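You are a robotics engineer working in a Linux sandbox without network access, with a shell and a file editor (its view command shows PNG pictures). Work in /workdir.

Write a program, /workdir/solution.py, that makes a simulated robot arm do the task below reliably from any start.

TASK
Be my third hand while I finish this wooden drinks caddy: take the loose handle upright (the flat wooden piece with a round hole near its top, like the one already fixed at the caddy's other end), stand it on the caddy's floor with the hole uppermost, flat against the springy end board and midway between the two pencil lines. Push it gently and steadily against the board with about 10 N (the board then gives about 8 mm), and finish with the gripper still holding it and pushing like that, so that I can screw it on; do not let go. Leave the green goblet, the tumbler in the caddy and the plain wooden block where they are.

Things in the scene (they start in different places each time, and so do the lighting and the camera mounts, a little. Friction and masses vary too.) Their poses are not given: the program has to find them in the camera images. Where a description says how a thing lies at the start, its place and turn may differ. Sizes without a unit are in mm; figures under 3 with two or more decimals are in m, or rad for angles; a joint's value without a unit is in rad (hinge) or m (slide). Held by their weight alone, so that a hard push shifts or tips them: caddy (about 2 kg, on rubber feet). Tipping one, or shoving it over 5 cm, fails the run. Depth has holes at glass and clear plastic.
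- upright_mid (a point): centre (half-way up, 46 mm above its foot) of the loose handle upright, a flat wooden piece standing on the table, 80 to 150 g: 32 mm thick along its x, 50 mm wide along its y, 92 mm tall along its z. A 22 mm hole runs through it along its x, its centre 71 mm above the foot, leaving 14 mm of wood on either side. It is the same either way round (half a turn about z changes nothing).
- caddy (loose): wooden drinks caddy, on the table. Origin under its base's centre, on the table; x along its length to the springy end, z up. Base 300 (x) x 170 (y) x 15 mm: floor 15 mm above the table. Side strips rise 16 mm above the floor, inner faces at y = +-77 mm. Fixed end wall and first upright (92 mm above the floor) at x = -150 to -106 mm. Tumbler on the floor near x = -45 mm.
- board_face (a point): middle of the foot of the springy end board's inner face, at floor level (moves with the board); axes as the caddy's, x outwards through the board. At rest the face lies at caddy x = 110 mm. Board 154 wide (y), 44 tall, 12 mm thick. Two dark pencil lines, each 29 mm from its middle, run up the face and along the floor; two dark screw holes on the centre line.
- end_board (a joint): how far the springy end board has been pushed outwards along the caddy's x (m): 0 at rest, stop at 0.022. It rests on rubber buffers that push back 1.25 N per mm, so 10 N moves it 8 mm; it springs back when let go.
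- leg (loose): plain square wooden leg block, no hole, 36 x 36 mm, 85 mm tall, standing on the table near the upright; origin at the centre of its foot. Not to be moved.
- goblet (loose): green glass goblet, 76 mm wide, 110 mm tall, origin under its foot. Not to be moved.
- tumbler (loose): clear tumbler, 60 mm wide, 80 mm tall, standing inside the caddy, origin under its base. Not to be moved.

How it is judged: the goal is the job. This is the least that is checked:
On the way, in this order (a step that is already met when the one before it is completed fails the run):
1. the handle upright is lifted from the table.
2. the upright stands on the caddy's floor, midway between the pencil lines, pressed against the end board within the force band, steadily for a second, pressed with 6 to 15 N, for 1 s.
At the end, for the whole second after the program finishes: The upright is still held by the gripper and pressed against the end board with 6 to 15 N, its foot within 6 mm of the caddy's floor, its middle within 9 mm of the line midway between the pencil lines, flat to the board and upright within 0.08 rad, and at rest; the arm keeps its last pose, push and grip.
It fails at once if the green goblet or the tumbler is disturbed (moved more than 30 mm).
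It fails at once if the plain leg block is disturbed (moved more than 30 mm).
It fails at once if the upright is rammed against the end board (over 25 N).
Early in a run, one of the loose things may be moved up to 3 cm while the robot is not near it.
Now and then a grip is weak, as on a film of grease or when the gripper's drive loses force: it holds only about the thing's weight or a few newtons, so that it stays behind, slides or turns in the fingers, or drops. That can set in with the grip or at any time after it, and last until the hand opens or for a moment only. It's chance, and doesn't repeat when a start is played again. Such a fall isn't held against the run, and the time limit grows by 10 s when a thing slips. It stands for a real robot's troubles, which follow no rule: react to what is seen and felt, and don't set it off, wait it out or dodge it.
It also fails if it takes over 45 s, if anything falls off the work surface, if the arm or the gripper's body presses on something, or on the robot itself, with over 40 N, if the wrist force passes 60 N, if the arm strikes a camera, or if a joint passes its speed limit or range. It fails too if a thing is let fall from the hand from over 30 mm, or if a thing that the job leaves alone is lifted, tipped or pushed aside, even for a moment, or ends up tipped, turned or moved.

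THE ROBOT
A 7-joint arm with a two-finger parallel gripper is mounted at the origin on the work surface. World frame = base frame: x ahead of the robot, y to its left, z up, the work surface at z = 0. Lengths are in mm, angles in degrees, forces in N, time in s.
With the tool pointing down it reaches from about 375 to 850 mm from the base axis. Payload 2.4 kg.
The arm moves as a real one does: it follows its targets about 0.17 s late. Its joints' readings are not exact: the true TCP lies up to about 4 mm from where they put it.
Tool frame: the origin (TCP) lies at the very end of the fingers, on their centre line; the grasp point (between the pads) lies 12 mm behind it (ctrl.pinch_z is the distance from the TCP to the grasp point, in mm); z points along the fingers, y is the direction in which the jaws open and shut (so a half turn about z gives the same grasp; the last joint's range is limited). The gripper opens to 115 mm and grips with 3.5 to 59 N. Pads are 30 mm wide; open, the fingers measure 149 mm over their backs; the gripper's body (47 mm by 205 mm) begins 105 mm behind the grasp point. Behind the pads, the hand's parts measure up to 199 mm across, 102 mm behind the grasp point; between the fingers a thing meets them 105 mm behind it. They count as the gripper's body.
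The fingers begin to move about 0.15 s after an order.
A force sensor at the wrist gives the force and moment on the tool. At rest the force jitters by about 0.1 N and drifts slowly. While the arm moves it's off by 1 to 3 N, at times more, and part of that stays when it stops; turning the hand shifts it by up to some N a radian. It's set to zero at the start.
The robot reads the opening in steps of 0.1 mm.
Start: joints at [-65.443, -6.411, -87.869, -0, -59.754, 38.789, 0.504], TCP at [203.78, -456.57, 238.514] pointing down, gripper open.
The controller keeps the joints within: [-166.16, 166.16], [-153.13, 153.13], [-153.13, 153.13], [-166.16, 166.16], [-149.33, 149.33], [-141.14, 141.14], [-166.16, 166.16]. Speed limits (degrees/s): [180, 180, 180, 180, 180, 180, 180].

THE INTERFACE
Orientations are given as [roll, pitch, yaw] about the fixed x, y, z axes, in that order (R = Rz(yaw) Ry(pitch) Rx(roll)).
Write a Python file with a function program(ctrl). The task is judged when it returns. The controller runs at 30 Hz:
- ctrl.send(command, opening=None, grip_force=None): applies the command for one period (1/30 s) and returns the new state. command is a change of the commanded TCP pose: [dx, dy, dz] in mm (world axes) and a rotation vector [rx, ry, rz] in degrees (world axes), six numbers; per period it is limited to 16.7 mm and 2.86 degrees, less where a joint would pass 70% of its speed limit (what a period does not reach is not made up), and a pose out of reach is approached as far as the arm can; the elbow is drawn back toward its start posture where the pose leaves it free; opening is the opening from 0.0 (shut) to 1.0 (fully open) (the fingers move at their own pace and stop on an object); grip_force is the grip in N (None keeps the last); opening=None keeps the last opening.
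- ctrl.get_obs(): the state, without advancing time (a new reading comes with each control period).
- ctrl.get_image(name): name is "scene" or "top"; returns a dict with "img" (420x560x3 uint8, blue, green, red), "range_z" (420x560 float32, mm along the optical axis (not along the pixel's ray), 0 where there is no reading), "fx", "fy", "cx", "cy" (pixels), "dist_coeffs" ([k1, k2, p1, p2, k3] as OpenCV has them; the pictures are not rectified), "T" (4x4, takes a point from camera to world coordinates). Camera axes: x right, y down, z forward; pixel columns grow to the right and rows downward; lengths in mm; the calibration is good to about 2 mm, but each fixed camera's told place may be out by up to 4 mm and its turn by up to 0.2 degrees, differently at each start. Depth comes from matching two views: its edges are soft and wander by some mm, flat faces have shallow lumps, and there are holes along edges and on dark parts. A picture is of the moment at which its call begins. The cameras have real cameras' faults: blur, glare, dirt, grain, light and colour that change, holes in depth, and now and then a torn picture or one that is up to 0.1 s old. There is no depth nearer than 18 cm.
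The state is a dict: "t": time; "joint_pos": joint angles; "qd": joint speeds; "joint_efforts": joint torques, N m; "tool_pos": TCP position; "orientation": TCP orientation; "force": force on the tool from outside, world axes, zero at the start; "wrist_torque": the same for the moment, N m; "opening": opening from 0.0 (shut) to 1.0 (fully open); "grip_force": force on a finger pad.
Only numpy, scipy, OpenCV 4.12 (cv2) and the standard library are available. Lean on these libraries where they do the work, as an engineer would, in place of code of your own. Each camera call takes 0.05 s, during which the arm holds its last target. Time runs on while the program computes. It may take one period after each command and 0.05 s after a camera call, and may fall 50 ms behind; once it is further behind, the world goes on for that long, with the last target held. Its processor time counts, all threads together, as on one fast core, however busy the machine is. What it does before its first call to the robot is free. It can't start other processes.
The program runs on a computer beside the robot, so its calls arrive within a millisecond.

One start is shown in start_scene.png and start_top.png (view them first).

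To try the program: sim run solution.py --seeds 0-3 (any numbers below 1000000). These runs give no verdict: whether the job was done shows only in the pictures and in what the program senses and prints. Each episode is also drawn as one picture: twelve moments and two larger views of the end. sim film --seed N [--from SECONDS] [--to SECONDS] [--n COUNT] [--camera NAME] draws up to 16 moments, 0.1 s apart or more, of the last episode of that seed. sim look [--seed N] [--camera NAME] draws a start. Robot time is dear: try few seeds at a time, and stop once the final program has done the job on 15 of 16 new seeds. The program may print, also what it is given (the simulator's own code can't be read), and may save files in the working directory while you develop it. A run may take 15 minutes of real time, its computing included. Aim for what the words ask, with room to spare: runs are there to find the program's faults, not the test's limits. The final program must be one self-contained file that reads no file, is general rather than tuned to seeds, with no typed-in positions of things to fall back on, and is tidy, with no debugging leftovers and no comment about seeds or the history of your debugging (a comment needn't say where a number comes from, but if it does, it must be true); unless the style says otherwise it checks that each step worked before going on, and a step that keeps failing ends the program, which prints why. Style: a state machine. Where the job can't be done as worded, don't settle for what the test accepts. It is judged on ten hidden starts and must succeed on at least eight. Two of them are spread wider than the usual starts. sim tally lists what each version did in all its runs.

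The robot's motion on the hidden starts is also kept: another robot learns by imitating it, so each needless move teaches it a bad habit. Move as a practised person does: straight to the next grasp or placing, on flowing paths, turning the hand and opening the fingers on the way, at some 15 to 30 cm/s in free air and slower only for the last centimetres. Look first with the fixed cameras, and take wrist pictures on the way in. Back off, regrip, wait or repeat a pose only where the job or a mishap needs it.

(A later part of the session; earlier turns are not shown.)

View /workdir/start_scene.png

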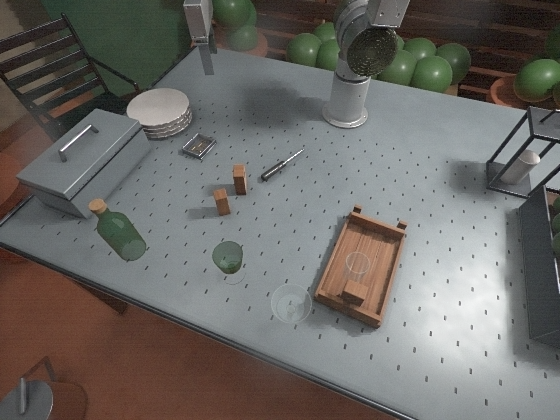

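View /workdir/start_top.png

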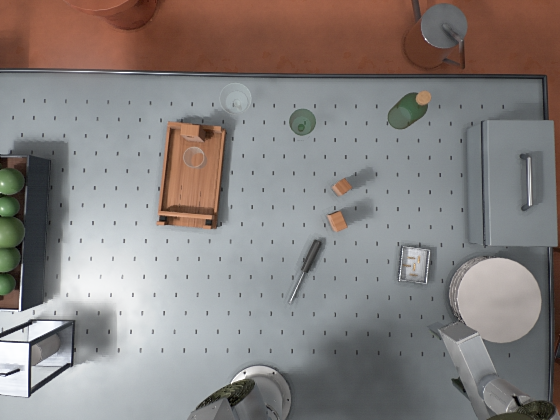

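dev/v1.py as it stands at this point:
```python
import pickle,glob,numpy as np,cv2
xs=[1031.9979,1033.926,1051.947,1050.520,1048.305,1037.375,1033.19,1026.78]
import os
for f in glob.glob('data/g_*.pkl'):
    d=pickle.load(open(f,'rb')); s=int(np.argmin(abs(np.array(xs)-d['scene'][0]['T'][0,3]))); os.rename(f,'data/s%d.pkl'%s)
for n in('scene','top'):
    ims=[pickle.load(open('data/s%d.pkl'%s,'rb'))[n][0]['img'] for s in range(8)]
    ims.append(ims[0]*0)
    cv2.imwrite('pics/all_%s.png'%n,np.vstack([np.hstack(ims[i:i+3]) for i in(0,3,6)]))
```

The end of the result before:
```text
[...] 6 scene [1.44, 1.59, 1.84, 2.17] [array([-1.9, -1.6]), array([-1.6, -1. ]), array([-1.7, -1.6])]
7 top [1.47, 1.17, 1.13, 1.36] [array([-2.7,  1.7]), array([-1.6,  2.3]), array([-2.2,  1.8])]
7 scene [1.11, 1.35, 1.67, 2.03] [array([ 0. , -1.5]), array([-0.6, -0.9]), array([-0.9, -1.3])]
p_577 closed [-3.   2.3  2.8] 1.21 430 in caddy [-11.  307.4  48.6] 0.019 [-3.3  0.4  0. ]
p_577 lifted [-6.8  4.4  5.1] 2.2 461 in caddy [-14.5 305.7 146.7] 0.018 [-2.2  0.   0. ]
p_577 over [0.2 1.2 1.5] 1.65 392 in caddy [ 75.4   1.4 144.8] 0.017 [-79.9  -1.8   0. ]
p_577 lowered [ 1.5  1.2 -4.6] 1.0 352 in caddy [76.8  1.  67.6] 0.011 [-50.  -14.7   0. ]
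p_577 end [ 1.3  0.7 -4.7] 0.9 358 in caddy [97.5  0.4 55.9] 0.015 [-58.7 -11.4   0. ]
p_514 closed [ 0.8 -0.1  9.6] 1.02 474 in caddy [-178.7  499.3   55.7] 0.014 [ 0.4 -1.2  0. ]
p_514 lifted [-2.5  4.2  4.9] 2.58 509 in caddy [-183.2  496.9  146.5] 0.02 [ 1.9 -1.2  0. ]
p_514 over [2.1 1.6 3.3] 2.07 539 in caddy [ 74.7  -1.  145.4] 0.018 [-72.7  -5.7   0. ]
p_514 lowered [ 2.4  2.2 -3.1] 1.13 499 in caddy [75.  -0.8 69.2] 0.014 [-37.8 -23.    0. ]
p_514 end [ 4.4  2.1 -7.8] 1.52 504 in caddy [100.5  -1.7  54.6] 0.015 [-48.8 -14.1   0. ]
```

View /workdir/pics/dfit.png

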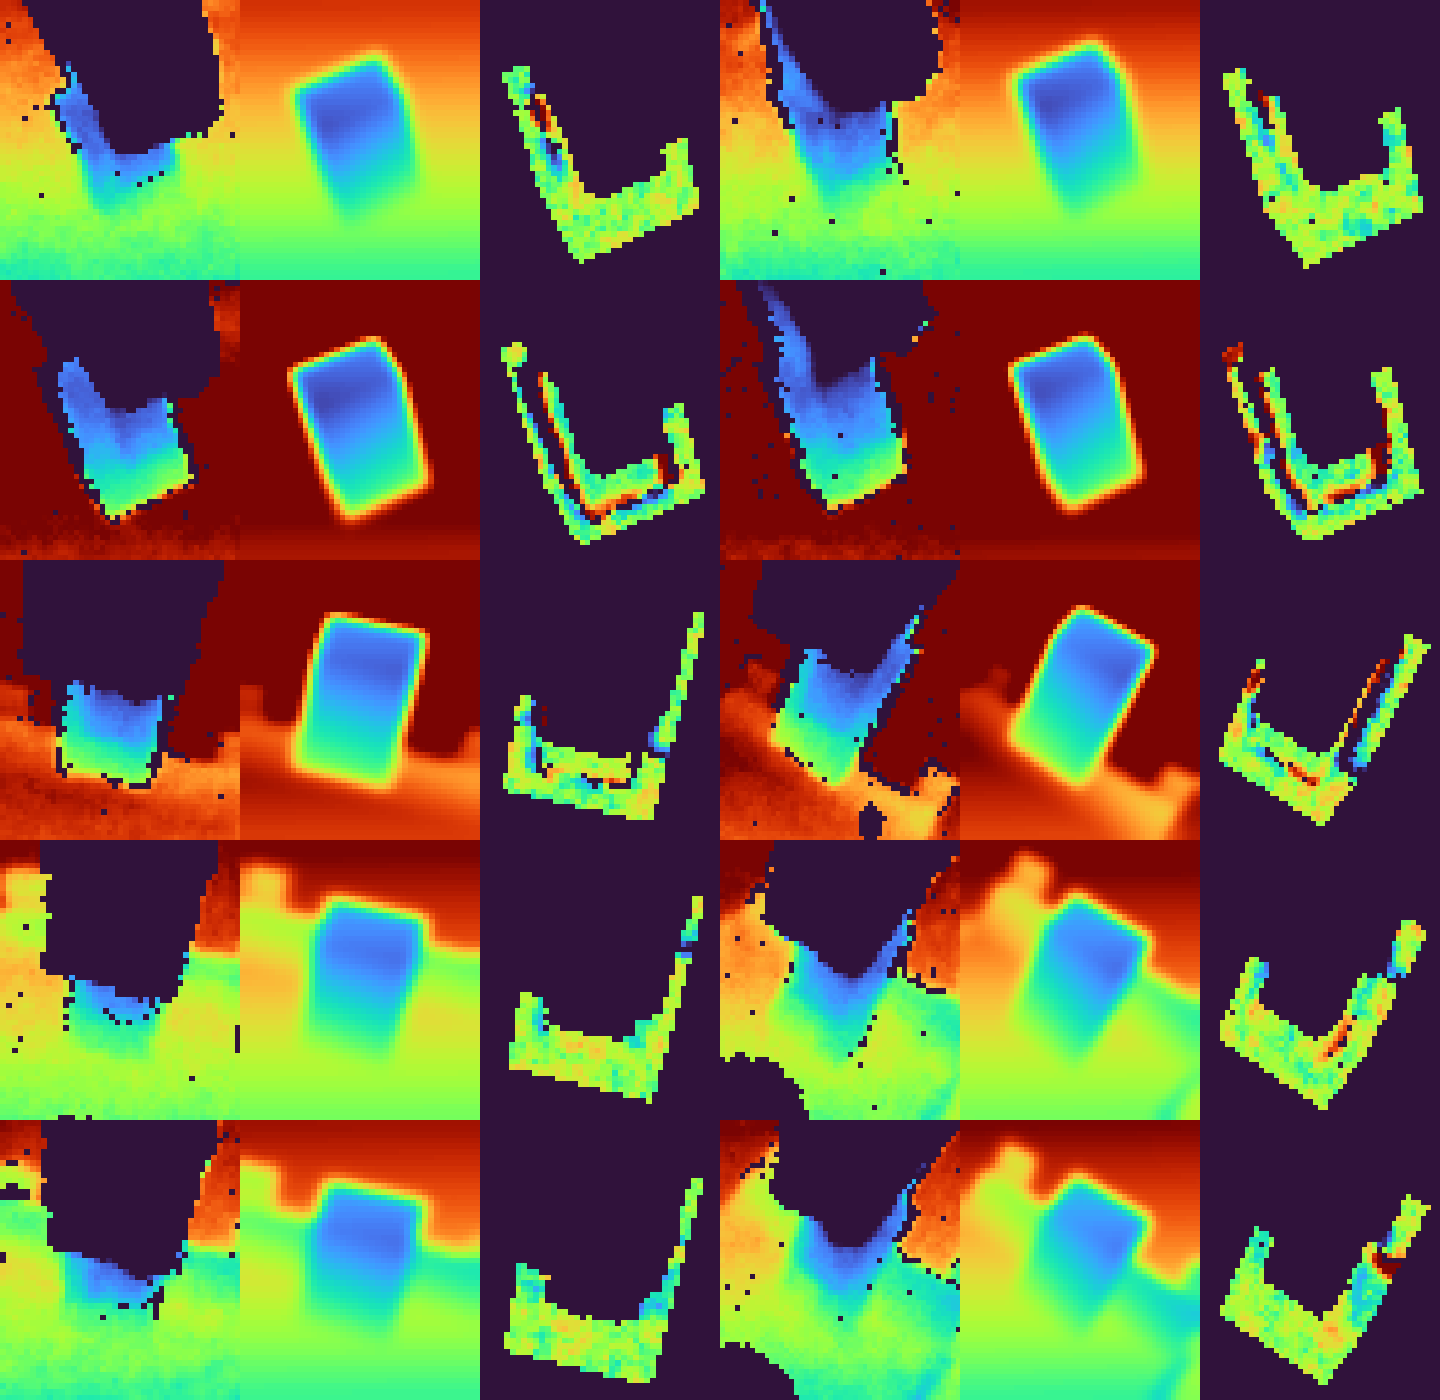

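```bash
cd /workdir; cat > solution.py <<'E'
"""Stand the loose handle upright in the drinks caddy and hold it against the springy end board.

    SURVEY -> APPROACH -> GRIP -> CARRY -> SEAT -> PRESS -> HOLD -> DONE

Mishaps lead through BACK_OFF (unload the board), RELEASE (open the hand) and STAND_UP (right a
fallen piece) back into that chain.

The piece is pinched across its thickness, just above the height of the board's top edge, so that a
finger does the pushing rather than friction. Units: mm, rad, N, s.
"""
import itertools
from collections import Counter, namedtuple
from dataclasses import dataclass
from enum import Enum, auto

import cv2
import numpy as np
from scipy.optimize import least_squares, linear_sum_assignment
from scipy.spatial.transform import Rotation

# The robot
RATE = 30
START = np.array([203.78, -456.57, 238.514, np.radians(114.06), 0.0])  # x, y, z, yaw, tilt
FULL_OPENING = 115.0
PINCH = 12.0                    # from the fingertips back to the grasp point
WRIST_RANGE = np.radians(155)
SPEED, TURN_SPEED = 280.0, np.radians(72)

# The things
THICK, WIDE, TALL = 32.0, 50.0, 92.0
HOLE_UP = 25.0                  # from the upright's centre to that of its hole
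FLOOR, BOARD_X, BOARD_RATE = 15.0, 110.0, 1.25
GLASS_TOP = 110.0

# The job
GRIP_HEIGHT = 54.0              # fingertips above the upright's foot; the board is 44 tall
GRIP_FORCE, PUSH_FORCE = 40.0, 10.0
HEADROOM = 14.0                 # kept under the foot while it is carried
ENTRY_GAP, SEAT_GAP = 22.0, 10.0    # to the board on arriving, and on touching the floor
HOLD_TIME = 1.3
MAX_VISITS = 5

UP = np.array([0.0, 0.0, 1.0])


# ---------------------------------------------------------------- geometry

def boxes(*spans):
    """A shape: boxes given as (x0, x1, y0, y1, z0, z1)."""
    return np.array(spans, float).reshape(-1, 3, 2)


UPRIGHT = boxes((-THICK / 2, THICK / 2, -WIDE / 2, WIDE / 2, -TALL / 2, TALL / 2))
LEG = boxes((-18, 18, -18, 18, -42.5, 42.5))
CADDY = boxes((-150, 150, -85, 85, 0, FLOOR),
              (-150, BOARD_X, -85, -77, FLOOR, 31), (-150, BOARD_X, 77, 85, FLOOR, 31),     # side strips
              (-150, -138, -77, 77, FLOOR, 59), (-138, -106, -25, 25, FLOOR, 107),          # fixed end
              (BOARD_X, BOARD_X + 12, -77, 77, FLOOR, 59),                                  # springy board
              (140, 150, -77, -55, FLOOR, 59), (140, 150, 55, 77, FLOOR, 59))               # buffer posts
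TUMBLER_ZONE = boxes((-95, 0, -55, 55, FLOOR, 95))
CORNERS = np.array(list(itertools.product((0, 1), repeat=3)))


def hand_shape(opening):
    """Fingers, body and wrist in the tool frame."""
    g = opening / 2
    return boxes((-15, 15, g, g + 17, -117, 0), (-15, 15, -g - 17, -g, -117, 0),
                 (-27, 27, -103, 103, -200, -114), (-45, 45, -45, 45, -300, -200))


def turn(rotvec):
    return cv2.Rodrigues(np.asarray(rotvec, float))[0]


def wrap(angle, period=2 * np.pi):
    return (angle + period / 2) % period - period / 2


@dataclass
class Pose:
    p: np.ndarray
    R: np.ndarray

    @staticmethod
    def level(position, yaw):
        return Pose(np.array(position, float), turn(UP * yaw))

    @staticmethod
    def of_tool(q):
        """From (x, y, z, yaw, tilt): pointing down, then tilted about the jaw axis."""
        return Pose(np.array(q[:3]), turn(UP * q[3]) @ turn([0, q[4], 0]) @ np.diag([1.0, -1, -1]))

    @property
    def yaw(self):
        return np.arctan2(self.R[1, 0], self.R[0, 0])

    def world(self, points):
        return np.asarray(points) @ self.R.T + self.p

    def local(self, points):
        return (np.asarray(points) - self.p) @ self.R


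@dataclass
class Thing:
    shape: np.ndarray
    pose: Pose

    def corners(self):
        return self.pose.world(self.shape[:, np.arange(3), CORNERS])

    def distance(self, points):
        q = np.abs(self.pose.local(points)[:, None] - self.shape.mean(2)) - np.diff(self.shape)[..., 0] / 2
        return (np.linalg.norm(np.maximum(q, 0), axis=2) + np.minimum(q.max(2), 0)).min(1)

    def tops(self):
        """Points that cover the top faces."""
        def span(lo, hi):
            return np.linspace(lo, hi, int((hi - lo) / 9) + 2)
        return self.pose.world([(x, y, b[2, 1]) for b in self.shape for x in span(*b[0]) for y in span(*b[1])])


def headroom_needed(tops, path, half_x, half_y):
    """Height of the tallest obstacle under a rectangle at each (x, y, z, yaw) of a path."""
    reach = np.hypot(half_x, half_y)
    tops = tops[((tops[:, :2] > path[:, :2].min(0) - reach) & (tops[:, :2] < path[:, :2].max(0) + reach)).all(1)]
    dx, dy = tops[:, 0] - path[:, :1], tops[:, 1] - path[:, 1:2]
    c, s = np.cos(path[:, 3:4]), np.sin(path[:, 3:4])
    under = (np.abs(c * dx + s * dy) < half_x) & (np.abs(c * dy - s * dx) < half_y)
    return (under * tops[:, 2]).max(1, initial=0)


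def hand_clearance(tops, q, opening):
    """Room between the hand at q and the columns that stand under the obstacles' tops."""
    tops = tops[np.hypot(*(tops[:, :2] - q[:2]).T) < 130 + 250 * abs(np.sin(q[4]))]
    points = np.vstack([tops - UP * drop for drop in range(0, 100, 15)])
    return Thing(hand_shape(opening), Pose.of_tool(q)).distance(points[points[:, 2] > 0]).min(initial=100)


# ---------------------------------------------------------------- vision

def disc(radius):
    return cv2.getStructuringElement(cv2.MORPH_ELLIPSE, (2 * radius + 1,) * 2)


def grow(mask, radius):
    return cv2.dilate(mask.astype(np.uint8), disc(radius)) > 0


def shrink(mask, radius):
    return cv2.erode(mask.astype(np.uint8), disc(radius)) > 0


class Camera:
    """A fixed camera, its told pose corrected so that the table comes out at z = 0."""

    def __init__(self, frame):
        h, w = frame["range_z"].shape
        self.K = np.array([[frame["fx"], 0, frame["cx"]], [0, frame["fy"], frame["cy"]], [0, 0, 1]])
        self.dist = np.asarray(frame["dist_coeffs"], float)
        grid = np.stack(np.meshgrid(np.arange(0.5, w, 2), np.arange(0.5, h, 2)), -1)
        self.uv = cv2.resize(cv2.undistortPoints(grid.reshape(-1, 1, 2), self.K, self.dist).reshape(grid.shape), (w, h))
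        rays = np.dstack([self.uv, np.ones((h, w))])
        told = Pose(frame["T"][:3, 3], frame["T"][:3, :3])
        points = told.world(rays[::3, ::3] * frame["range_z"][::3, ::3, None])
        self.table = in_workspace(points) & (np.abs(points[..., 2]) < 12)
        points = points[self.table]
        A = np.c_[points[:, :2] - told.p[:2], np.ones(len(points))]
        plane = np.linalg.lstsq(A, points[:, 2], rcond=None)[0]
        flat = np.abs(A @ plane - points[:, 2]) < 7
        plane = np.linalg.lstsq(A[flat], points[flat, 2], rcond=None)[0]
        self.pose = Pose(told.p - UP * plane[2], turn([-plane[1], plane[0], 0]) @ told.R)
        self.rays = (rays @ self.pose.R.T).astype(np.float32)

    def pixels(self, points):
        local = self.pose.local(points).reshape(-1, 3)
        return cv2.projectPoints(local, np.zeros(3), np.zeros(3), self.K, self.dist)[0][:, 0]

    def outline(self, thing, uv):
        """Signed distance in pixels from image points to a thing's silhouette, negative inside."""
        corners = self.pose.local(thing.corners())
        nearest = np.inf
        for box in corners[..., :2] / corners[..., 2:]:
            hull = box[cv2.convexHull(box.astype(np.float32), returnPoints=False)[:, 0]]
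            edges = np.roll(hull, -1, 0) - hull
            normals = np.c_[edges[:, 1], -edges[:, 0]] / (np.hypot(*edges.T)[:, None] + 1e-12)
            nearest = np.minimum(nearest, (normals @ uv.reshape(-1, 2).T - (normals * hull).sum(1)[:, None]).max(0))
        return nearest.reshape(uv.shape[:-1]) * self.K[0, 0]

    def cast(self, thing, rays):
        """Depths at which rays enter and leave each box of a thing."""
        inverse = 1 / (rays.reshape(-1, 3) @ thing.pose.R + 1e-12).T
        hits = (thing.shape - thing.pose.local(self.pose.p)[:, None])[..., None] * inverse[:, None]
        size = (-1, *rays.shape[:-1])
        return hits.min(2).max(1).reshape(size), hits.max(2).min(1).reshape(size)

    def depth_of(self, thing, rays):
        enter, leave = self.cast(thing, rays)
        return np.where(enter < leave, enter, np.inf).min(0)


def in_workspace(points):
    return (points[..., 0] > 130) & (points[..., 0] < 900) & (np.abs(points[..., 1]) < 600)


class View:
    """One picture, with where the hand was when it was taken."""

    def __init__(self, camera, frame, hand):
        self.camera, self.hand, self.depth = camera, hand, frame["range_z"]
        self.seen = self.depth > 0
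        self.points = camera.rays * self.depth[..., None] + camera.pose.p.astype(np.float32)
        blue, green, red = cv2.split(frame["img"].astype(np.float32))
        self.light = blue + green + red
        warmth = (red - blue) / (self.light + 30)
        self.warmth = warmth - np.median(warmth[::3, ::3][camera.table])
        self.wood = cv2.blur(self.warmth, (3, 3)) > 0.07
        self.solid = self.seen & (cv2.morphologyEx(self.depth, cv2.MORPH_GRADIENT, disc(1)) < 35)

    def wood_points(self, low, high):
        z = self.points[..., 2]
        points = self.points[self.wood & self.solid & (z > low) & (z < high)]
        return points[in_workspace(points)]

    def clutter(self):
        """Tops of what isn't wood or robot. Big holes in the depth are taken for glasses."""
        z = self.points[..., 2]
        robot = self.seen & (z > min(280, self.hand.pose.p[2] + 60))
        free = ~grow(self.wood, 3) & ~(cv2.dilate(robot.astype(np.uint8), np.ones((25, 25))) > 0)
        raised = shrink(self.solid & free & (z > 10), 1)
        rays = self.camera.rays[::2, ::2][grow(shrink(~self.seen & free, 6), 6)[::2, ::2]]
        glass = self.camera.pose.p + rays * ((GLASS_TOP - self.camera.pose.p[2]) / rays[:, 2:])
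        tops = np.vstack([self.points[::2, ::2][raised[::2, ::2]], glass])
        tops = tops[in_workspace(tops)]
        return tops[self.hand.distance(tops) > 20]


class Evidence:
    """What one view shows around a thing: its wooden silhouette and, for a single box, its depth."""

    def __init__(self, view, thing, others, slack):
        camera = self.camera = view.camera
        corners = thing.corners().reshape(-1, 3)
        pixels = camera.pixels(corners)
        size = np.array(view.depth.shape[::-1])
        lo = np.clip(pixels.min(0) - slack - 3, 0, size - 2).astype(int)
        hi = np.clip(pixels.max(0) + slack + 4, lo + 2, size).astype(int)
        roi = np.s_[lo[1]:hi[1], lo[0]:hi[0]]
        self.uv, self.rays, self.depth = camera.uv[roi], camera.rays[roi], view.depth[roi]
        seen, wood, warmth = view.seen[roi], view.wood[roi], view.warmth[roi]

        edge = camera.outline(thing, self.uv)
        hidden = grow(seen & (view.points[roi][..., 2] > corners[:, 2].max() + 20), 3)
        self.has_depth = len(thing.shape) == 1
        if self.has_depth:
            self.range = np.sort(camera.pose.local(corners)[:, 2])[[0, -1]] + (-30, 30)
            self.behind = -camera.pose.p[2] / self.rays[..., 2]
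            for other in others:
                self.behind = np.minimum(self.behind, camera.depth_of(other, self.rays))
            front = np.minimum(self.behind, camera.depth_of(thing, self.rays))
            hidden |= grow(camera.depth_of(view.hand, self.rays) < front, 2)
            self.ranged = seen & ~hidden & (edge < slack)
        else:
            hidden |= camera.outline(view.hand, self.uv) < 3

        inside = shrink(wood, 2) & (edge < 0) & ~hidden
        full = np.median(warmth[inside]) if inside.any() else 0.18
        self.band = (np.abs(edge) < slack) & ~hidden & ~grow(shrink(~seen & ~wood, 3), 5)
        for other in others:
            self.band &= camera.outline(other, self.uv) > 2
        rows, columns = np.nonzero(self.band)
        self.band = rows[::len(rows) // 1200 + 1], columns[::len(rows) // 1200 + 1]
        self.cover = np.clip(warmth[self.band] / full, 0, 1)

    def residuals(self, thing):
        if not self.has_depth:
            return self.silhouette_error(self.camera.outline(thing, self.uv[self.band]))
        edge = self.camera.outline(thing, self.uv)
        cover = np.clip(0.5 - edge, 0, 1)
        surface = np.minimum(np.clip(np.minimum(*self.camera.cast(thing, self.rays))[0], *self.range), self.behind)
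        depth = cv2.GaussianBlur(cover * surface + (1 - cover) * self.behind, (0, 0), 1.0)
        return np.r_[self.silhouette_error(edge[self.band]), np.arcsinh((depth - self.depth)[self.ranged] / 10)]

    def silhouette_error(self, edge):
        return (0.5 - 0.5 * np.tanh(edge / 1.1) - self.cover) / 0.25


ON_SURFACE = np.array([[1.0, 0, 0, 0, 0, 0], [0, 1, 0, 0, 0, 0], [0, 0, 0, 0, 0, 1]])
Fit = namedtuple("Fit", "thing error support")


def fit(views, thing, others=(), freedoms=ON_SURFACE, slacks=(6, 3)):
    """Move a thing along the given freedoms (rows of shift and turn) until it explains the views."""
    scale = np.repeat([1, 1 / np.abs(thing.shape).max()], 3)

    def moved(x):
        step = x @ freedoms * scale
        return Thing(thing.shape, Pose(thing.pose.p + step[:3], turn(step[3:]) @ thing.pose.R))

    def residuals(x):
        trial = moved(x)
        return np.concatenate([e.residuals(trial) for e in evidence] + [x / 8])

    for slack in slacks:
        evidence = [Evidence(view, thing, others, slack) for view in views]
        result = least_squares(residuals, np.zeros(len(freedoms)), loss="soft_l1",
                               x_scale=6.0, ftol=3e-3, max_nfev=6)
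        thing = moved(result.x)
    return Fit(thing, np.sqrt(np.mean(result.fun ** 2)), len(result.fun))


Blob = namedtuple("Blob", "centre length yaw points")


def blobs(points, least, cell=5.0):
    """Clusters of points as seen from above, the biggest first."""
    if not len(points):
        return []
    cells = ((points[:, :2] - points[:, :2].min(0)) / cell).astype(int)
    grid = np.zeros(cells.max(0) + 1, np.uint8)
    grid[tuple(cells.T)] = 1
    labels = cv2.connectedComponents(cv2.dilate(grid, np.ones((2, 2))))[1][tuple(cells.T)]
    found = []
    for label, count in Counter(labels.tolist()).most_common():
        if count >= least:
            members = points[labels == label]
            centre, (a, b), angle = cv2.minAreaRect(np.ascontiguousarray(members[:, :2], np.float32))
            found.append(Blob(np.array(centre), max(a, b), np.radians(angle + 90 * (a < b)), members))
    return found


def find_caddy(views):
    for blob in blobs(views[0].wood_points(8, 120), 1500)[:1]:
        pose = Pose.level([*blob.centre, 0], blob.yaw)
        tall = pose.local(blob.points[blob.points[:, 2] > 85])
        if len(tall):
            yaw = blob.yaw + np.pi * (np.median(tall[:, 0]) > 0)
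            found = fit(views, Thing(CADDY, Pose.level(pose.p, yaw)), slacks=(8, 3))
            if found.error < 1.3:
                return found.thing
    return None


def loose_blobs(views, caddy, low, high):
    """Wood between two heights that isn't part of the caddy."""
    points = np.vstack([view.wood_points(low, high) for view in views])
    return blobs(points[caddy.distance(points) > 13], 20)


def standing(shape, xy, yaw, caddy):
    """A block of this shape standing at xy, on the table or on the caddy's floor."""
    inside = (np.abs(caddy.pose.local([*xy, 0])[:2]) < (150, 85)).all()
    return Thing(shape, Pose.level([*xy, FLOOR * inside + shape[0, 2, 1]], yaw))


def tell_blocks_apart(views, caddy):
    """The standing upright and the leg, known by which of the two shapes suits each block."""
    found = []
    for blob in loose_blobs(views, caddy, 70, 120)[:3]:
        as_leg = fit(views, standing(LEG, blob.centre, blob.yaw, caddy), [caddy])
        as_upright = fit(views, standing(UPRIGHT, blob.centre, blob.yaw + np.pi / 2, caddy), [caddy])
        if min(as_leg.error, as_upright.error) < 1.2:
            found.append((as_upright.error - as_leg.error, as_upright.thing, as_leg.thing))
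    found.sort(key=lambda f: f[0])
    if len(found) < 2 or found[0][0] > 0:
        return None, None
    return found[0][1], found[-1][2]


# ---------------------------------------------------------------- motion

def ease(seconds):
    """Shares of a move for each period: level speed between cosine ramps."""
    n = max(int(np.ceil(seconds * RATE)), 1)
    t = np.arange(n) + 0.5
    speed = np.sin(np.pi / 2 * np.minimum(np.minimum(t, n - t) / min(0.5 * RATE, n / 2), 1)) ** 2
    return speed / speed.sum()


def duration(move, speed=SPEED):
    cruise = max(np.linalg.norm(move[:3]) / speed, np.linalg.norm(move[3:]) / TURN_SPEED)
    return cruise + 0.5 if cruise > 0.5 else max(np.sqrt(2 * cruise), 0.3)


def shift(xyz):
    return np.r_[xyz, 0.0, 0.0]


class Arm:
    """Plays a queue of steps in (x, y, z, yaw, tilt). Moves added to the queue overlap and blend."""

    def __init__(self, ctrl):
        self.ctrl = ctrl
        self.q = START.copy()
        self.queue = np.zeros((0, 5))
        self.jaws = FULL_OPENING
        self.obs = ctrl.get_obs()
        self.forces = [self.obs["force"]]

    @property
    def goal(self):
        return self.q + self.queue.sum(0)

    @property
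    def remaining(self):
        return len(self.queue) / RATE

    @property
    def tool(self):
        return Pose(self.obs["tool_pos"], Rotation.from_euler("xyz", self.obs["orientation"], degrees=True).as_matrix())

    @property
    def opening(self):
        return self.obs["opening"] * FULL_OPENING

    def force(self, periods=2, ago=0):
        return np.mean(self.forces[-periods - ago:][:periods], axis=0)

    def add(self, move, seconds=None, delay=0.0):
        steps = np.outer(ease(seconds or duration(move)), move)
        first = max(int(round(delay * RATE)), 0)
        self.queue = np.pad(self.queue, ((0, max(first + len(steps) - len(self.queue), 0)), (0, 0)))
        self.queue[first:first + len(steps)] += steps

    def brake(self):
        self.queue = self.queue[:1] * np.linspace(0.8, 0.2, 4)[:, None]

    def stop_here(self):
        """Drop the queue and pull the target back to where the hand really is."""
        self.queue = self.queue[:0]
        self.add(shift(self.tool.p - self.q[:3]), 2 / RATE)

    def step(self, extra=0.0):
        move = self.queue[:1].sum(0) + extra
        self.queue = self.queue[1:]
        move /= max(1, np.linalg.norm(move[:3]) / 16, np.degrees(np.linalg.norm(move[3:])) / 2.8)
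        spin = Rotation.from_matrix(Pose.of_tool(self.q + move).R @ Pose.of_tool(self.q).R.T)
        self.q = self.q + move
        self.obs = self.ctrl.send(np.r_[move[:3], spin.as_rotvec(degrees=True)],
                                  opening=self.jaws / FULL_OPENING, grip_force=GRIP_FORCE)
        self.forces.append(self.obs["force"])

    def run(self, leave=0.0):
        """Play the queue until only `leave` seconds of it remain."""
        while self.remaining > leave:
            self.step()

    def bumped(self, limit):
        return np.linalg.norm(self.force() - self.force(6, ago=8)) > limit


def wrist_yaws(yaw, xy):
    """The hand yaws, half a turn apart, that the last joint allows at xy."""
    middle = np.pi + np.arctan2(xy[1], xy[0])
    options = middle + wrap(yaw - middle, np.pi) + np.pi * np.arange(-1, 2)
    return options[np.abs(options - middle) < WRIST_RANGE]


# ---------------------------------------------------------------- the job

class State(Enum):
    SURVEY = auto()
    APPROACH = auto()
    GRIP = auto()
    CARRY = auto()
    SEAT = auto()
    PRESS = auto()
    HOLD = auto()
    BACK_OFF = auto()
    RELEASE = auto()
    STAND_UP = auto()
    DONE = auto()


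@dataclass
class Grasp:
    span: float             # of the wood between the pads
    room: float             # left on either side by the open fingers
    hang: float = GRIP_HEIGHT   # fingertips above the foot
    sound: bool = True      # no slip or loss of force since the fingers closed

    @property
    def twist(self):
        """The hand's yaw less the upright's."""
        return np.pi / 2 if self.span == THICK else 0.0

    @property
    def opening(self):
        return self.span + 2 * self.room


class Job:
    def __init__(self, ctrl):
        self.ctrl, self.arm = ctrl, Arm(ctrl)
        self.cameras = {}
        self.caddy = self.upright = self.leg = self.grasp = None
        self.clutter = np.zeros((0, 3))
        self.free_force = np.zeros(3)
        self.floor_z = 0.0
        self.trouble = ""

    def run(self):
        state, visits = State.SURVEY, Counter()
        while state is not State.DONE:
            visits[state] += 1
            if visits[state] > MAX_VISITS:
                print(f"Giving up at {state.name}: {self.trouble}.")
                return
            state = getattr(self, state.name.lower())()

    def mishap(self, trouble, state):
        self.trouble = trouble
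        print(f"{self.arm.obs['t']:.1f} s: {trouble}; going to {state.name}.")
        return state

    # ---- seeing and feeling

    def look(self, *names):
        views = []
        for name in names:
            self.arm.obs = self.ctrl.get_obs()
            hand = Thing(hand_shape(self.arm.opening), self.arm.tool)
            frame = self.ctrl.get_image(name)
            if name not in self.cameras:
                self.cameras[name] = Camera(frame)
            views.append(View(self.cameras[name], frame, hand))
        return views

    def obstacles(self):
        tumbler = Thing(TUMBLER_ZONE, self.caddy.pose)
        return np.vstack([self.clutter, self.caddy.tops(), tumbler.tops(), self.leg.tops()])

    def follow_caddy(self, views, others):
        found = fit(views, self.caddy, others, slacks=(12, 4, 3))
        if found.error < 1.3:
            self.caddy = found.thing

    def follow_blocks(self, views):
        """Find the standing blocks again, wherever they have been moved. True if the upright is seen."""
        found = loose_blobs(views, self.caddy, 70, 120)
        if not found:
            return False
        gaps = np.array([[np.linalg.norm(blob.centre - block.pose.p[:2]) for blob in found]
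                         for block in (self.upright, self.leg)])
        pairs = dict(zip(*linear_sum_assignment(np.minimum(gaps, 70) ** 2)))
        if 1 in pairs and 12 < gaps[1, pairs[1]] < 50:
            self.leg = fit(views, standing(LEG, found[pairs[1]].centre, self.leg.pose.yaw, self.caddy),
                           [self.caddy, self.upright]).thing
        if 0 not in pairs or gaps[0, pairs[0]] > 60:
            return False
        xy = found[pairs[0]].centre if gaps[0, pairs[0]] > 10 else self.upright.pose.p[:2]
        result = fit(views, standing(UPRIGHT, xy, self.upright.pose.yaw, self.caddy), [self.caddy, self.leg])
        if result.error > 1.2:
            return False
        self.upright = result.thing
        return True

    def held_upright(self, tool):
        """Where the upright should be when the hand is at `tool`."""
        centre = tool.world([0, 0, self.grasp.hang - TALL / 2])
        return Thing(UPRIGHT, Pose.level(centre, tool.yaw - self.grasp.twist))

    def sideways_error(self):
        """How far the held upright will stand from the centre line, as the scene camera sees the two."""
        view, = self.look("scene")
        expected = self.held_upright(view.hand.pose)
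        found = fit([view], expected, [self.caddy, self.leg], ON_SURFACE[:2], slacks=(6, 4))
        offset = found.thing.pose.p - expected.pose.p
        if found.error > 1.2 or np.linalg.norm(offset) > 18:
            return None
        return self.caddy.pose.local(self.arm.goal[:3] + offset)[1]

    def holding(self):
        """Whether the wood is between the pads. Notes any weakening of the grip."""
        if self.arm.obs["grip_force"] < GRIP_FORCE / 2:
            self.grasp.sound = False
        return abs(self.arm.opening - self.grasp.span) < 3

    def push(self, periods=3):
        return (self.free_force - self.arm.force(periods)) @ self.caddy.pose.R[:, 0]

    # ---- planning

    def place_xy(self, gap):
        return self.caddy.pose.world([BOARD_X - THICK / 2 - gap, 0, 0])[:2]

    def grasp_pose(self, grasp):
        """The hand's pose on the upright that needs the least turning, now and on the way to the board."""
        pose = self.upright.pose
        yaws = itertools.product(wrist_yaws(pose.yaw + grasp.twist, pose.p),
                                 wrist_yaws(self.caddy.pose.yaw + grasp.twist, self.place_xy(0)))
        yaw = min(yaws, key=lambda y: 1.2 * abs(y[0] - self.arm.goal[3]) + abs(y[1] - y[0]))[0]
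        return np.r_[pose.p + UP * (GRIP_HEIGHT - TALL / 2), yaw, 0.0]

    def aim(self):
        """Choose the grasp: across the thickness, unless a neighbour leaves the fingers no room."""
        tops = self.obstacles()
        options = [Grasp(THICK, 13), Grasp(THICK, 9), Grasp(WIDE, 12), Grasp(WIDE, 8)]
        self.grasp = max(options, key=lambda g: min(hand_clearance(tops, self.grasp_pose(g), g.opening), 7))
        self.arm.jaws = self.grasp.opening
        return self.grasp_pose(self.grasp)

    def fly_over(self, target, height):
        """Queue a straight move to above `target`, at `height` or over whatever is in the way."""
        arm = self.arm
        path = np.linspace(arm.goal, np.r_[target[:2], height, target[3:]], 25)
        needed = headroom_needed(self.obstacles(), path, 30, self.arm.jaws / 2 + 30) + 20
        if (path[:, 2] < needed).any():
            path[-1, 2] = max(height, needed.max())
        if arm.goal[2] < path[-1, 2] - 5:
            arm.add(shift(UP * (path[-1, 2] - arm.goal[2])), delay=arm.remaining)
        arm.add(path[-1] - arm.goal, delay=arm.remaining - 0.25)

    def plan_carry(self):
        """Queue a lift, a crossing and a descent that overlap as far as the obstacles allow."""
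        arm, grasp = self.arm, self.grasp
        start, xy = arm.goal, self.place_xy(ENTRY_GAP)
        yaw = min(wrist_yaws(self.caddy.pose.yaw + grasp.twist, xy), key=lambda y: abs(y - start[3]))
        across = np.r_[xy - start[:2], 0, yaw - start[3], -start[4]]
        path = start + np.outer(np.cumsum(ease(duration(across))), across)
        path[:, 3] -= grasp.twist
        needed = headroom_needed(self.obstacles(), path, THICK / 2 + 12, WIDE / 2 + 12) + HEADROOM + grasp.hang
        rise = max(needed.max() + 4 - start[2], 0)
        fall = start[2] + rise - (FLOOR + HEADROOM + grasp.hang)
        up, down = ease(duration(shift(UP * rise), 180)), ease(duration(shift(UP * fall), 120))

        # Leave the spot only when mostly lifted: a piece that stays behind is then not swept over.
        needed = np.maximum(needed, start[2] + min(0.6 * rise, 25) * (np.arange(len(path)) == 0))
        lifted = start[2] + rise * np.cumsum(up)
        lead = max(np.max(np.searchsorted(lifted, needed) - np.arange(len(path))), 0)
        lowered = fall * np.cumsum(down)
        lag = np.max(np.arange(len(path)) - np.searchsorted(lowered, start[2] + rise - needed, "right")) + 1
        delay = arm.remaining
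        arm.add(shift(UP * rise), len(up) / RATE, delay)
        arm.add(across, duration(across), delay + lead / RATE)
        arm.add(shift(-UP * fall), len(down) / RATE, delay + max(lead + lag, len(path) + lead - len(down) * 0.7) / RATE)

    # ---- states

    def survey(self):
        """Find everything with both cameras."""
        views = self.look("top", "scene")
        if self.leg is not None:
            return self.find_again(views)
        self.caddy = find_caddy(views)
        if self.caddy is None:
            return self.mishap("the caddy is not in sight", State.SURVEY)
        self.upright, self.leg = tell_blocks_apart(views, self.caddy)
        if self.upright is None:
            return self.mishap("the upright can't be told from the leg", State.SURVEY)
        self.clutter = views[0].clutter()

        # Split the cameras' disagreement, so that either can be used alone from now on.
        top, scene = (fit([view], self.upright, [self.leg], slacks=(4,)).thing.pose.p for view in views)
        self.cameras["top"].pose.p -= (top - scene) / 2
        self.cameras["scene"].pose.p += (top - scene) / 2
        self.upright.pose.p = (top + scene) / 2
        return State.APPROACH

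    def find_again(self, views):
        self.follow_caddy(views, [self.leg])
        if self.follow_blocks(views):
            return State.APPROACH
        return self.mishap("the upright is not in sight", State.SURVEY)

    def approach(self):
        """Go over the upright, following it if it is moved meanwhile, and lower the fingers around it."""
        arm = self.arm
        target = self.aim()
        hover = target[2] + TALL - GRIP_HEIGHT + 28
        if np.linalg.norm((target - arm.goal)[:2]) > 10 or abs(target[3] - arm.goal[3]) > 0.2 or arm.goal[4]:
            self.fly_over(target, hover)
            for leave, names in ((1.1, ("top", "scene")), (0.45, ("scene",))):
                if arm.remaining > leave:
                    arm.run(leave)
                    views = self.look(*names)
                    if len(views) == 2:
                        self.clutter = np.vstack([self.clutter, views[0].clutter()])
                    self.follow_blocks(views[-1:])
                    arm.step()
                    target = self.aim()
                    change = (target - arm.goal) * (1, 1, 0, 1, 1)
                    arm.add(change, max(duration(change, 120), arm.remaining))
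        else:
            arm.add((target - arm.goal) * (1, 1, 0, 1, 1))
        descent = target - arm.goal
        arm.add(descent, duration(descent, 160), arm.remaining - 0.35)
        while arm.remaining:
            arm.step()
            if arm.bumped(7):
                arm.stop_here()
                arm.add(shift(UP * 30))
                return self.mishap("the fingers met something on the way down", State.RELEASE)
        return State.GRIP

    def grip(self):
        """Close the fingers, and use the wait to check on the caddy and the leg."""
        arm = self.arm
        arm.jaws = 0.0
        arm.step()
        views = self.look("scene")
        self.follow_caddy(views, [self.upright, self.leg])
        for _ in range(RATE):
            arm.step()
            if arm.obs["grip_force"] > 0.75 * GRIP_FORCE:
                break
        if not self.holding():
            return self.mishap("the fingers didn't close on the upright", State.RELEASE)
        if not self.grasp.sound:
            return self.mishap("the grip is weak", State.RELEASE)
        self.grasp.hang = arm.tool.p[2] - (self.upright.pose.p[2] - TALL / 2)
        return State.CARRY

    def carry(self):
        """Take the upright, low over the table, to just above the floor in front of the board."""
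        arm = self.arm
        self.plan_carry()
        checked = False
        while arm.remaining > 0.1:
            arm.step()
            if not self.holding():
                arm.brake()
                self.upright = self.held_upright(arm.tool)
                return self.mishap("the upright has left the fingers", State.RELEASE)
            if arm.bumped(8):
                arm.stop_here()
                arm.add(shift(UP * 20))
                self.grasp.sound = False
                self.grasp.hang += 15
                return self.mishap("the upright bumped into something", State.CARRY)
            if not checked and np.linalg.norm((arm.goal - arm.q)[:2]) < 230 and arm.q[2] > self.grasp.hang + 35:
                checked = True
                self.check_on_the_way()
        return State.SEAT

    def check_on_the_way(self):
        """Allow for a caddy that has been moved, or an upright that has slid down in the fingers."""
        arm = self.arm
        view, = self.look("scene")
        expected = self.held_upright(view.hand.pose)
        found = fit([view], expected, [self.caddy, self.leg], np.eye(6)[:3], slacks=(9, 4))
        slide = expected.pose.p[2] - found.thing.pose.p[2]
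        if found.error < 1.2 and slide > 8:
            self.grasp.hang += slide
            self.grasp.sound = False
            arm.add(shift(UP * slide), 0.3)
        arm.step()
        self.follow_caddy([view], [found.thing, self.leg])
        change = np.r_[self.place_xy(ENTRY_GAP) - arm.goal[:2], 0,
                       wrap(self.caddy.pose.yaw + self.grasp.twist - arm.goal[3], np.pi), 0]
        arm.add(change, 0.6)

    def seat(self):
        """Centre the upright between the pencil lines and lower it until its foot is felt on the floor."""
        arm, grasp = self.arm, self.grasp
        along, sideways = self.caddy.pose.R[:, 0], self.caddy.pose.R[:, 1]
        expected = FLOOR + grasp.hang
        gap = BOARD_X - THICK / 2 - self.caddy.pose.local(arm.goal[:3])[0]
        arm.add(shift(along * (gap - SEAT_GAP) + UP * (expected + 0.5 - arm.goal[2])), 0.9)
        arm.run(leave=0.7)
        error = self.sideways_error()
        if error is not None:
            arm.add(shift(-sideways * error), 0.45)
        while True:
            arm.step(shift(-UP * 5 / RATE) * (arm.remaining < 0.2))
            if not self.holding():
                arm.brake()
                self.upright = self.held_upright(arm.tool)
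                return self.mishap("the upright has left the fingers", State.RELEASE)
            above = arm.tool.p[2] - expected
            self.free_force = arm.force(6, ago=4)
            if (arm.force() - self.free_force)[2] > (1.5 if above < 2 else 3.5):
                break
            if above < -3:
                grasp.sound = False
                break
        self.floor_z = arm.tool.p[2]
        arm.queue = arm.queue[:0]
        arm.add(shift(UP * (self.floor_z - 0.3 - arm.q[2])), 1 / RATE)
        self.upright = self.held_upright(arm.tool)
        if above > 4 or not grasp.sound:
            return self.mishap("the grip has slipped", State.RELEASE)
        return State.PRESS

    def press(self):
        """Slide the upright up to the board and lean on it until the wrist feels the push asked for."""
        arm = self.arm
        speed = 0.0
        for _ in range(5 * RATE):
            shortfall = PUSH_FORCE - self.push()
            if abs(shortfall) < 0.6 and abs(speed) < 4:
                return State.HOLD
            speed = min(np.clip(2.8 * shortfall, -25, 25), speed + 4)
            arm.step(shift(self.caddy.pose.R[:, 0] * speed / RATE))
            if not (self.holding() and self.grasp.sound):
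                return self.mishap("the grip gave way while pushing", State.BACK_OFF)
            if self.caddy.pose.local(arm.tool.p)[0] + THICK / 2 - BOARD_X > 20:
                break
        self.grasp.sound = False
        return self.mishap("the push doesn't build up", State.BACK_OFF)

    def hold(self):
        """Keep still, and check the push, the grip and the place."""
        arm = self.arm
        for period in range(int(HOLD_TIME * RATE)):
            arm.step()
            if not (self.holding() and self.grasp.sound):
                return self.mishap("the grip gave way while pushing", State.BACK_OFF)
            if abs(self.push(6) - PUSH_FORCE) > 2:
                return self.mishap("the push has drifted", State.PRESS)
            if period == 6:
                errors = [e for e in (self.sideways_error(), self.sideways_error()) if e is not None]
                if errors and min(np.abs(errors)) > 5.5:
                    return self.mishap("the upright is off the centre line", State.BACK_OFF)
        print(f"Holding the upright against the board with {self.push(15):.1f} N.")
        return State.DONE

    def back_off(self):
        """Let the board spring back, then set the upright down afresh or take a new grip."""
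        arm = self.arm
        arm.add(np.r_[self.place_xy(SEAT_GAP) - arm.goal[:2], 0, 0, 0], 0.6)
        arm.run()
        if self.holding() and self.grasp.sound:
            arm.add(shift(UP * 6))
            arm.run()
            return State.SEAT
        self.upright = self.held_upright(Pose.of_tool(arm.q))
        return State.RELEASE

    def release(self):
        """Open the fingers."""
        arm = self.arm
        arm.jaws = self.grasp.opening
        for _ in range(RATE):
            arm.step()
            if arm.opening > arm.jaws - 3 and not arm.remaining:
                break
        return State.SURVEY


def program(ctrl):
    Job(ctrl).run()
E
cat > dev/tail.py <<'E'

# ---- development wrapper
import pickle,time
class Rec:
    def __init__(s,c): s.c=c;s.log=[];s.frames=[];s.job=None;s.state=None;s.fault=None
    def get_obs(s): return s.c.get_obs()
    def get_image(s,n):
        o=s.c.get_obs();f=s.c.get_image(n);s.frames.append((s.state,n,o,f));return f
    def send(s,cmd,opening=None,grip_force=None):
        if s.fault: opening,grip_force=s.fault(s,opening,grip_force)
        o=s.c.send(cmd,opening=opening,grip_force=grip_force);s.log.append((s.state,s.job.arm.q.copy(),o));return o
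FAULT=None
#FAULT#
_fit=fit
def program(ctrl):
    global fit
    np.set_printoptions(precision=1,suppress=True)
    r=Rec(ctrl);j=r.job=Job(r);r.fault=FAULT;fits=[];line=[]
    def fit(views,thing,*a,**k):
        t=time.process_time();f=_fit(views,thing,*a,**k)
        fits.append((r.state,j.arm.obs['t'],'C' if len(thing.shape)>1 else 'U' if thing.shape is UPRIGHT else 'L',len(views),thing.pose.p.copy(),f.thing.pose.p.copy(),f.thing.pose.yaw,f.error,f.support,time.process_time()-t));return f
    for st in State:
        if hasattr(j,st.name.lower()):
            def w(m=getattr(j,st.name.lower()),n=st.name):
                r.state=n;line.append('%s@%.1f'%(n,j.arm.obs['t']));return m()
            setattr(j,st.name.lower(),w)
    se=j.sideways_error
    def se2():
        e=se();line.append('side=%s'%(None if e is None else round(e,1)));return e
    j.sideways_error=se2
    try: j.run()
    finally:
        r.state='END';r.fault=None
        for i in range(12):j.arm.step()
        for n in('scene','top'):r.get_image(n)
        name='r_%d_%d_%d'%(*j.caddy.pose.p[:2],time.time()%10000)
        print(' '.join(line));print(name,j.grasp)
        pickle.dump(dict(log=r.log,frames=r.frames,fits=fits,c=(j.caddy.pose.p,j.caddy.pose.R),free=j.free_force,floor=j.floor_z,cams={n:(c.pose.p,c.pose.R) for n,c in j.cameras.items()}),open('/workdir/data/%s.pkl'%name,'wb'))
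E
cat > dev/run.sh <<'E'
#!/bin/bash
# usage: run.sh seeds [faultfile]
cd /workdir; cp solution.py dev/t.py
if [ -n "$2" ]; then sed "/#FAULT#/r $2" dev/tail.py >> dev/t.py; else cat dev/tail.py >> dev/t.py; fi
sim run dev/t.py --seeds $1
E
chmod +x dev/run.sh
cat > dev/t3.py <<'E'
import sys,pickle,time;sys.path.insert(0,'.')
from solution import *
np.set_printoptions(precision=1,suppress=True)
class C:
    def __init__(s,d):s.d=d
    def get_obs(s):return s.d['obs']
    def get_image(s,n):return s.d[n][0]
for s in range(8):
    j=Job(C(pickle.load(open('data/s%d.pkl'%s,'rb'))));t=time.process_time();st=j.survey();t1=time.process_time();q=j.aim();t2=time.process_time()
    print(s,st,round(t1-t,3),round(t2-t1,3),j.upright.pose.p,round(np.degrees(j.upright.pose.yaw)%180),j.leg.pose.p,j.caddy.pose.p,len(j.clutter),j.grasp,round(np.degrees(q[3])),round(hand_clearance(j.obstacles(),q,j.grasp.opening)))
    j.arm.q=q;j.plan_carry();P=j.arm.q+np.cumsum(j.arm.queue,0);print('   carry',j.arm.remaining,(P[::6,2]-54).round(),np.linalg.norm(P[::6,:2]-P[-1,:2],axis=1).round())
E
OMP_NUM_THREADS=1 python3 dev/t3.py
```

```text
0 State.APPROACH 0.144 0.002 [ 527. -218.   46.] 38 [ 468.7 -162.5   42.5] [503.8 197.1   0. ] 1110 Grasp(span=32.0, room=13, hang=54.0, sound=True) 128 42
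   carry 3.1 [  0.   7.  33.  68. 100. 112. 113. 113. 113. 113. 112. 101.  79.  55.
  35.  29.] [454. 454. 454. 452. 427. 375. 320. 264. 209. 153.  97.  43.   7.   0.
   0.   0.]
1 State.APPROACH 0.131 0.002 [ 495.4 -373.1   46. ] 124 [ 637.  -190.1   42.5] [556.9 165.8   0. ] 1012 Grasp(span=32.0, room=13, hang=54.0, sound=True) 34 100
   carry 3.066666666666667 [ 0.  7. 33. 63. 76. 77. 77. 77. 77. 77. 77. 77. 70. 51. 34. 29.] [511. 511. 510. 496. 450. 395. 339. 283. 227. 172. 116.  60.  15.   0.
   0.   0.]
2 State.APPROACH 0.125 0.002 [ 657. -272.   46.] 138 [ 489.6 -242.9   42.5] [590.8  98.5   0. ] 1011 Grasp(span=32.0, room=13, hang=54.0, sound=True) 48 100
   carry 2.8666666666666667 [  0.   7.  33.  68. 100. 112. 113. 113. 113. 111.  98.  75.  51.  33.
  29.] [418. 418. 418. 403. 358. 302. 246. 191. 135.  79.  27.   2.   0.   0.
   0.]
3 State.APPROACH 0.125 0.002 [ 583.2 -246.1   46. ] 51 [ 452.8 -267.4   42.5] [577.3  54.5   0. ] 986 Grasp(span=32.0, room=13, hang=54.0, sound=True) 141 65
   carry 2.1333333333333333 [ 0.  8. 31. 47. 49. 49. 49. 49. 48. 39. 30.] [305. 305. 305. 290. 245. 190. 134.  79.  27.   2.   0.]
4 State.APPROACH 0.127 0.002 [ 473.2 -283.2   46. ] 56 [ 645.9 -227.6   42.5] [514.  237.3   0. ] 1073 Grasp(span=32.0, room=13, hang=54.0, sound=True) 146 100
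   carry 3.0 [ 0.  8. 31. 47. 49. 49. 49. 49. 49. 49. 49. 49. 49. 43. 31.] [548. 548. 547. 533. 487. 432. 376. 320. 265. 209. 153.  97.  43.   7.
   0.]
5 State.APPROACH 0.124 0.002 [ 547.6 -245.9   46. ] 67 [ 465.1 -221.    42.5] [575.9 151.6   0. ] 1111 Grasp(span=32.0, room=13, hang=54.0, sound=True) 157 52
   carry 2.533333333333333 [ 0.  8. 31. 47. 49. 49. 49. 49. 49. 49. 48. 39. 30.] [414. 414. 413. 399. 354. 299. 244. 188. 133.  78.  27.   2.   0.]
6 State.APPROACH 0.124 0.003 [ 673.1 -106.6   46. ] 81 [ 485.  -326.7   42.5] [491.9 180.6   0. ] 1045 Grasp(span=32.0, room=13, hang=54.0, sound=True) 171 52
   carry 2.8 [  0.   7.  33.  68. 100. 112. 113. 113. 113. 109.  91.  67.  44.  31.] [389. 389. 388. 374. 328. 273. 217. 162. 106.  51.  10.   0.   0.   0.]
7 State.APPROACH 0.124 0.002 [ 513.4 -201.6   46. ] 8 [ 626.6 -266.8   42.5] [568.8 158.7   0. ] 1005 Grasp(span=32.0, room=13, hang=54.0, sound=True) 98 64
   carry 2.4 [ 0.  8. 31. 47. 49. 49. 49. 49. 49. 49. 43. 31.] [378. 378. 378. 363. 318. 263. 208. 152.  97.  42.   7.   0.]
```

```bash
cd /workdir; python3 - <<'E'
s=open('solution.py').read()
s=s.replace('''        steps = np.outer(ease(seconds or duration(move)), move)
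        first = max(int(round(delay * RATE)), 0)
''','''        self.add_steps(np.outer(ease(seconds or duration(move)), move), delay)

    def add_steps(self, steps, delay):
        first = max(int(round(delay * RATE)), 0)
''')
a=s.index('    def plan_carry');b=s.index('    # ---- states')
s=s[:a]+'''    def crossing(self, start):
        """The level path to the board, bowed if that avoids a climb, and the hand heights it needs."""
        grasp, xy, tops = self.grasp, self.place_xy(ENTRY_GAP), self.obstacles()
        yaw = min(wrist_yaws(self.caddy.pose.yaw + grasp.twist, xy), key=lambda y: abs(y - start[3]))
        move = np.r_[xy - start[:2], 0, yaw - start[3], -start[4]]
        aside = shift(np.cross(UP, move[:3]))
        options = []
        for bow in (0, 0.06, -0.06, 0.12, -0.12, 0.18, -0.18):
            share = np.cumsum(ease(duration(move, SPEED / (1 + abs(bow)))))
            path = start + np.outer(share, move) + np.outer(bow * np.sin(np.pi * share), aside)
            under = headroom_needed(tops, path - (0, 0, 0, grasp.twist, 0), THICK / 2 + 13, WIDE / 2 + 13)
            cramped = max(NEAREST_REACH - np.hypot(*path[:, :2].T).min(), 0)
            options.append((under.max() + 100 * abs(bow) + 5 * cramped, path, under + HEADROOM + grasp.hang))
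        return min(options, key=lambda option: option[0])[1:]

    def plan_carry(self):
        """Queue a lift, a crossing and a descent that overlap as far as the obstacles allow."""
        arm = self.arm
        start, delay = arm.goal, arm.remaining
        path, needed = self.crossing(start)
        rise = max(needed.max() + 4 - start[2], 0)
        fall = start[2] + rise - (FLOOR + HEADROOM + self.grasp.hang)
        up = rise * ease(duration(shift(UP * rise), 180))
        down = fall * ease(duration(shift(UP * fall), 120))

        # Leave the spot only when well lifted, so that a piece that stays behind isn't swept over.
        needed[0] = max(needed[0], start[2] + min(0.6 * rise, 25))
        periods = np.arange(len(path))
        set_off = max((np.searchsorted(start[2] + np.cumsum(up), needed) - periods).max(), 0)
        sink = (periods - np.searchsorted(np.cumsum(down), start[2] + rise - needed, "right")).max() + 1
        sink = set_off + max(sink, len(path) - 0.7 * len(down))
        arm.add_steps(np.outer(up, shift(UP)), delay)
        arm.add_steps(np.diff(path, axis=0, prepend=[start]), delay + set_off / RATE)
        arm.add_steps(np.outer(down, shift(-UP)), delay + sink / RATE)

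'''+s[b:]
s=s.replace("WRIST_RANGE = np.radians(155)\n","WRIST_RANGE = np.radians(155)\nNEAREST_REACH = 385.0\n")
open('solution.py','w').write(s)
E
OMP_NUM_THREADS=1 python3 dev/t3.py | grep carry; dev/run.sh 0-3
```

```text
   carry 3.2 [  0.   6.  32.  66.  94. 103. 103. 103. 103. 103. 103. 101.  89.  66.
   carry 3.1 [ 0.  8. 31. 47. 49. 49. 49. 49. 49. 49. 49. 49. 49. 48. 37. 29.] [511. 511. 510. 497. 458. 409. 362. 314. 267. 218. 169. 118.  66.  20.
   carry 2.7333333333333334 [ 0.  8. 31. 47. 49. 49. 49. 49. 49. 49. 49. 48. 39. 30.] [418. 418. 418. 405. 365. 318. 270. 223. 175. 125.  74.  26.   2.   0.]
   carry 2.1333333333333333 [ 0.  8. 31. 47. 49. 49. 49. 49. 48. 39. 30.] [305. 305. 305. 290. 245. 190. 134.  79.  27.   2.   0.]
   carry 3.0 [ 0.  8. 31. 47. 49. 49. 49. 49. 49. 49. 49. 49. 49. 43. 31.] [548. 548. 547. 533. 487. 432. 376. 320. 265. 209. 153.  97.  43.   7.
   carry 2.533333333333333 [ 0.  8. 31. 47. 49. 49. 49. 49. 49. 49. 48. 39. 30.] [414. 414. 413. 399. 354. 299. 244. 188. 133.  78.  27.   2.   0.]
   carry 2.6 [ 0.  8. 31. 47. 49. 49. 49. 49. 49. 49. 49. 43. 31.] [389. 389. 388. 375. 335. 287. 240. 192. 143.  92.  41.   6.   0.]
   carry 2.4 [ 0.  8. 31. 47. 49. 49. 49. 49. 49. 49. 43. 31.] [378. 378. 378. 363. 318. 263. 208. 152.  97.  42.   7.   0.]
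seed 0: ran (12.1 s, 0.1 s of it while the program computed)
  peaks (forces smoothed over 0.04 s; joint_speed as a share of its limit): {'wrist_N': 10.67, 'joint_speed': 0.39}
  printed:
    Holding the upright against the board with 10.1 N.
    SURVEY@0.0 APPROACH@0.1 GRIP@3.0 CARRY@3.4 SEAT@6.5 side=-2.7 PRESS@7.6 HOLD@8.9 side=-0.3 side=-0.1
    r_500_194_1772 Grasp(span=32.0, room=13, hang=np.float64(54.49023692414268), sound=True)
seed 1: ran (29.29 s, 0.09 s of it while the program computed)
  peaks (forces smoothed over 0.04 s; joint_speed as a share of its limit): {'wrist_N': 12.77, 'joint_speed': 0.51}
  printed:
    11.2 s: the push doesn't build up; going to BACK_OFF.
    12.3 s: the fingers met something on the way down; going to RELEASE.
    19.9 s: the push doesn't build up; going to BACK_OFF.
    21.1 s: the fingers met something on the way down; going to RELEASE.
    Holding the upright against the board with 8.3 N.
    SURVEY@0.0 APPROACH@0.1 GRIP@2.6 CARRY@3.0 SEAT@6.0 side=2.7 PRESS@7.1 BACK_OFF@11.2 RELEASE@11.8 SURVEY@12.2 APPROACH@12.2 RELEASE@12.3 SURVEY@12.8 APPROACH@12.8 GRIP@13.5 CARRY@13.9 SEAT@14.5 side=0.6 PRESS@15.7 BACK_OFF@19.9 RELEASE@20.5 SURVEY@20.9 APPROACH@21.0 RELEASE@21.1 SURVEY@21.5 APPROACH@21.6 GRIP@22.3 CARRY@22.7 SEAT@23.3 side=1.3 PRESS@24.4 HOLD@26.1 side=0.9 side=0.2
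    r_530_150_1787 Grasp(span=32.0, room=13, hang=np.float64(54.4009641478287), sound=True)
seed 2: ran (12.06 s, 0.09 s of it while the program computed)
  peaks (forces smoothed over 0.04 s; joint_speed as a share of its limit): {'wrist_N': 9.54, 'joint_speed': 0.36}
  printed:
    Holding the upright against the board with 9.9 N.
    SURVEY@0.0 APPROACH@0.1 GRIP@3.2 CARRY@3.7 SEAT@6.3 side=1.7 PRESS@7.5 HOLD@8.9 side=-0.2 side=0.1
    r_588_96_1771 Grasp(span=32.0, room=13, hang=np.float64(54.55029303507671), sound=True)
seed 3: ran (12.19 s, 0.09 s of it while the program computed)
  peaks (forces smoothed over 0.04 s; joint_speed as a share of its limit): {'wrist_N': 10.51, 'joint_speed': 0.37}
  printed:
    Holding the upright against the board with 9.6 N.
    SURVEY@0.0 APPROACH@0.1 GRIP@3.3 CARRY@3.7 SEAT@6.1 side=-1.4 PRESS@7.2 HOLD@9.0 side=0.6 side=1.4
    r_575_53_1771 Grasp(span=32.0, room=13, hang=np.float64(54.569663135334935), sound=True)
seed 0 drawn, picture: /workdir/pics/film_14_0.png
seed 1 drawn, picture: /workdir/pics/film_14_1.png
seed 2 drawn, picture: /workdir/pics/film_14_2.png
seed 3 drawn, picture: /workdir/pics/film_14_3.png
4 run
```

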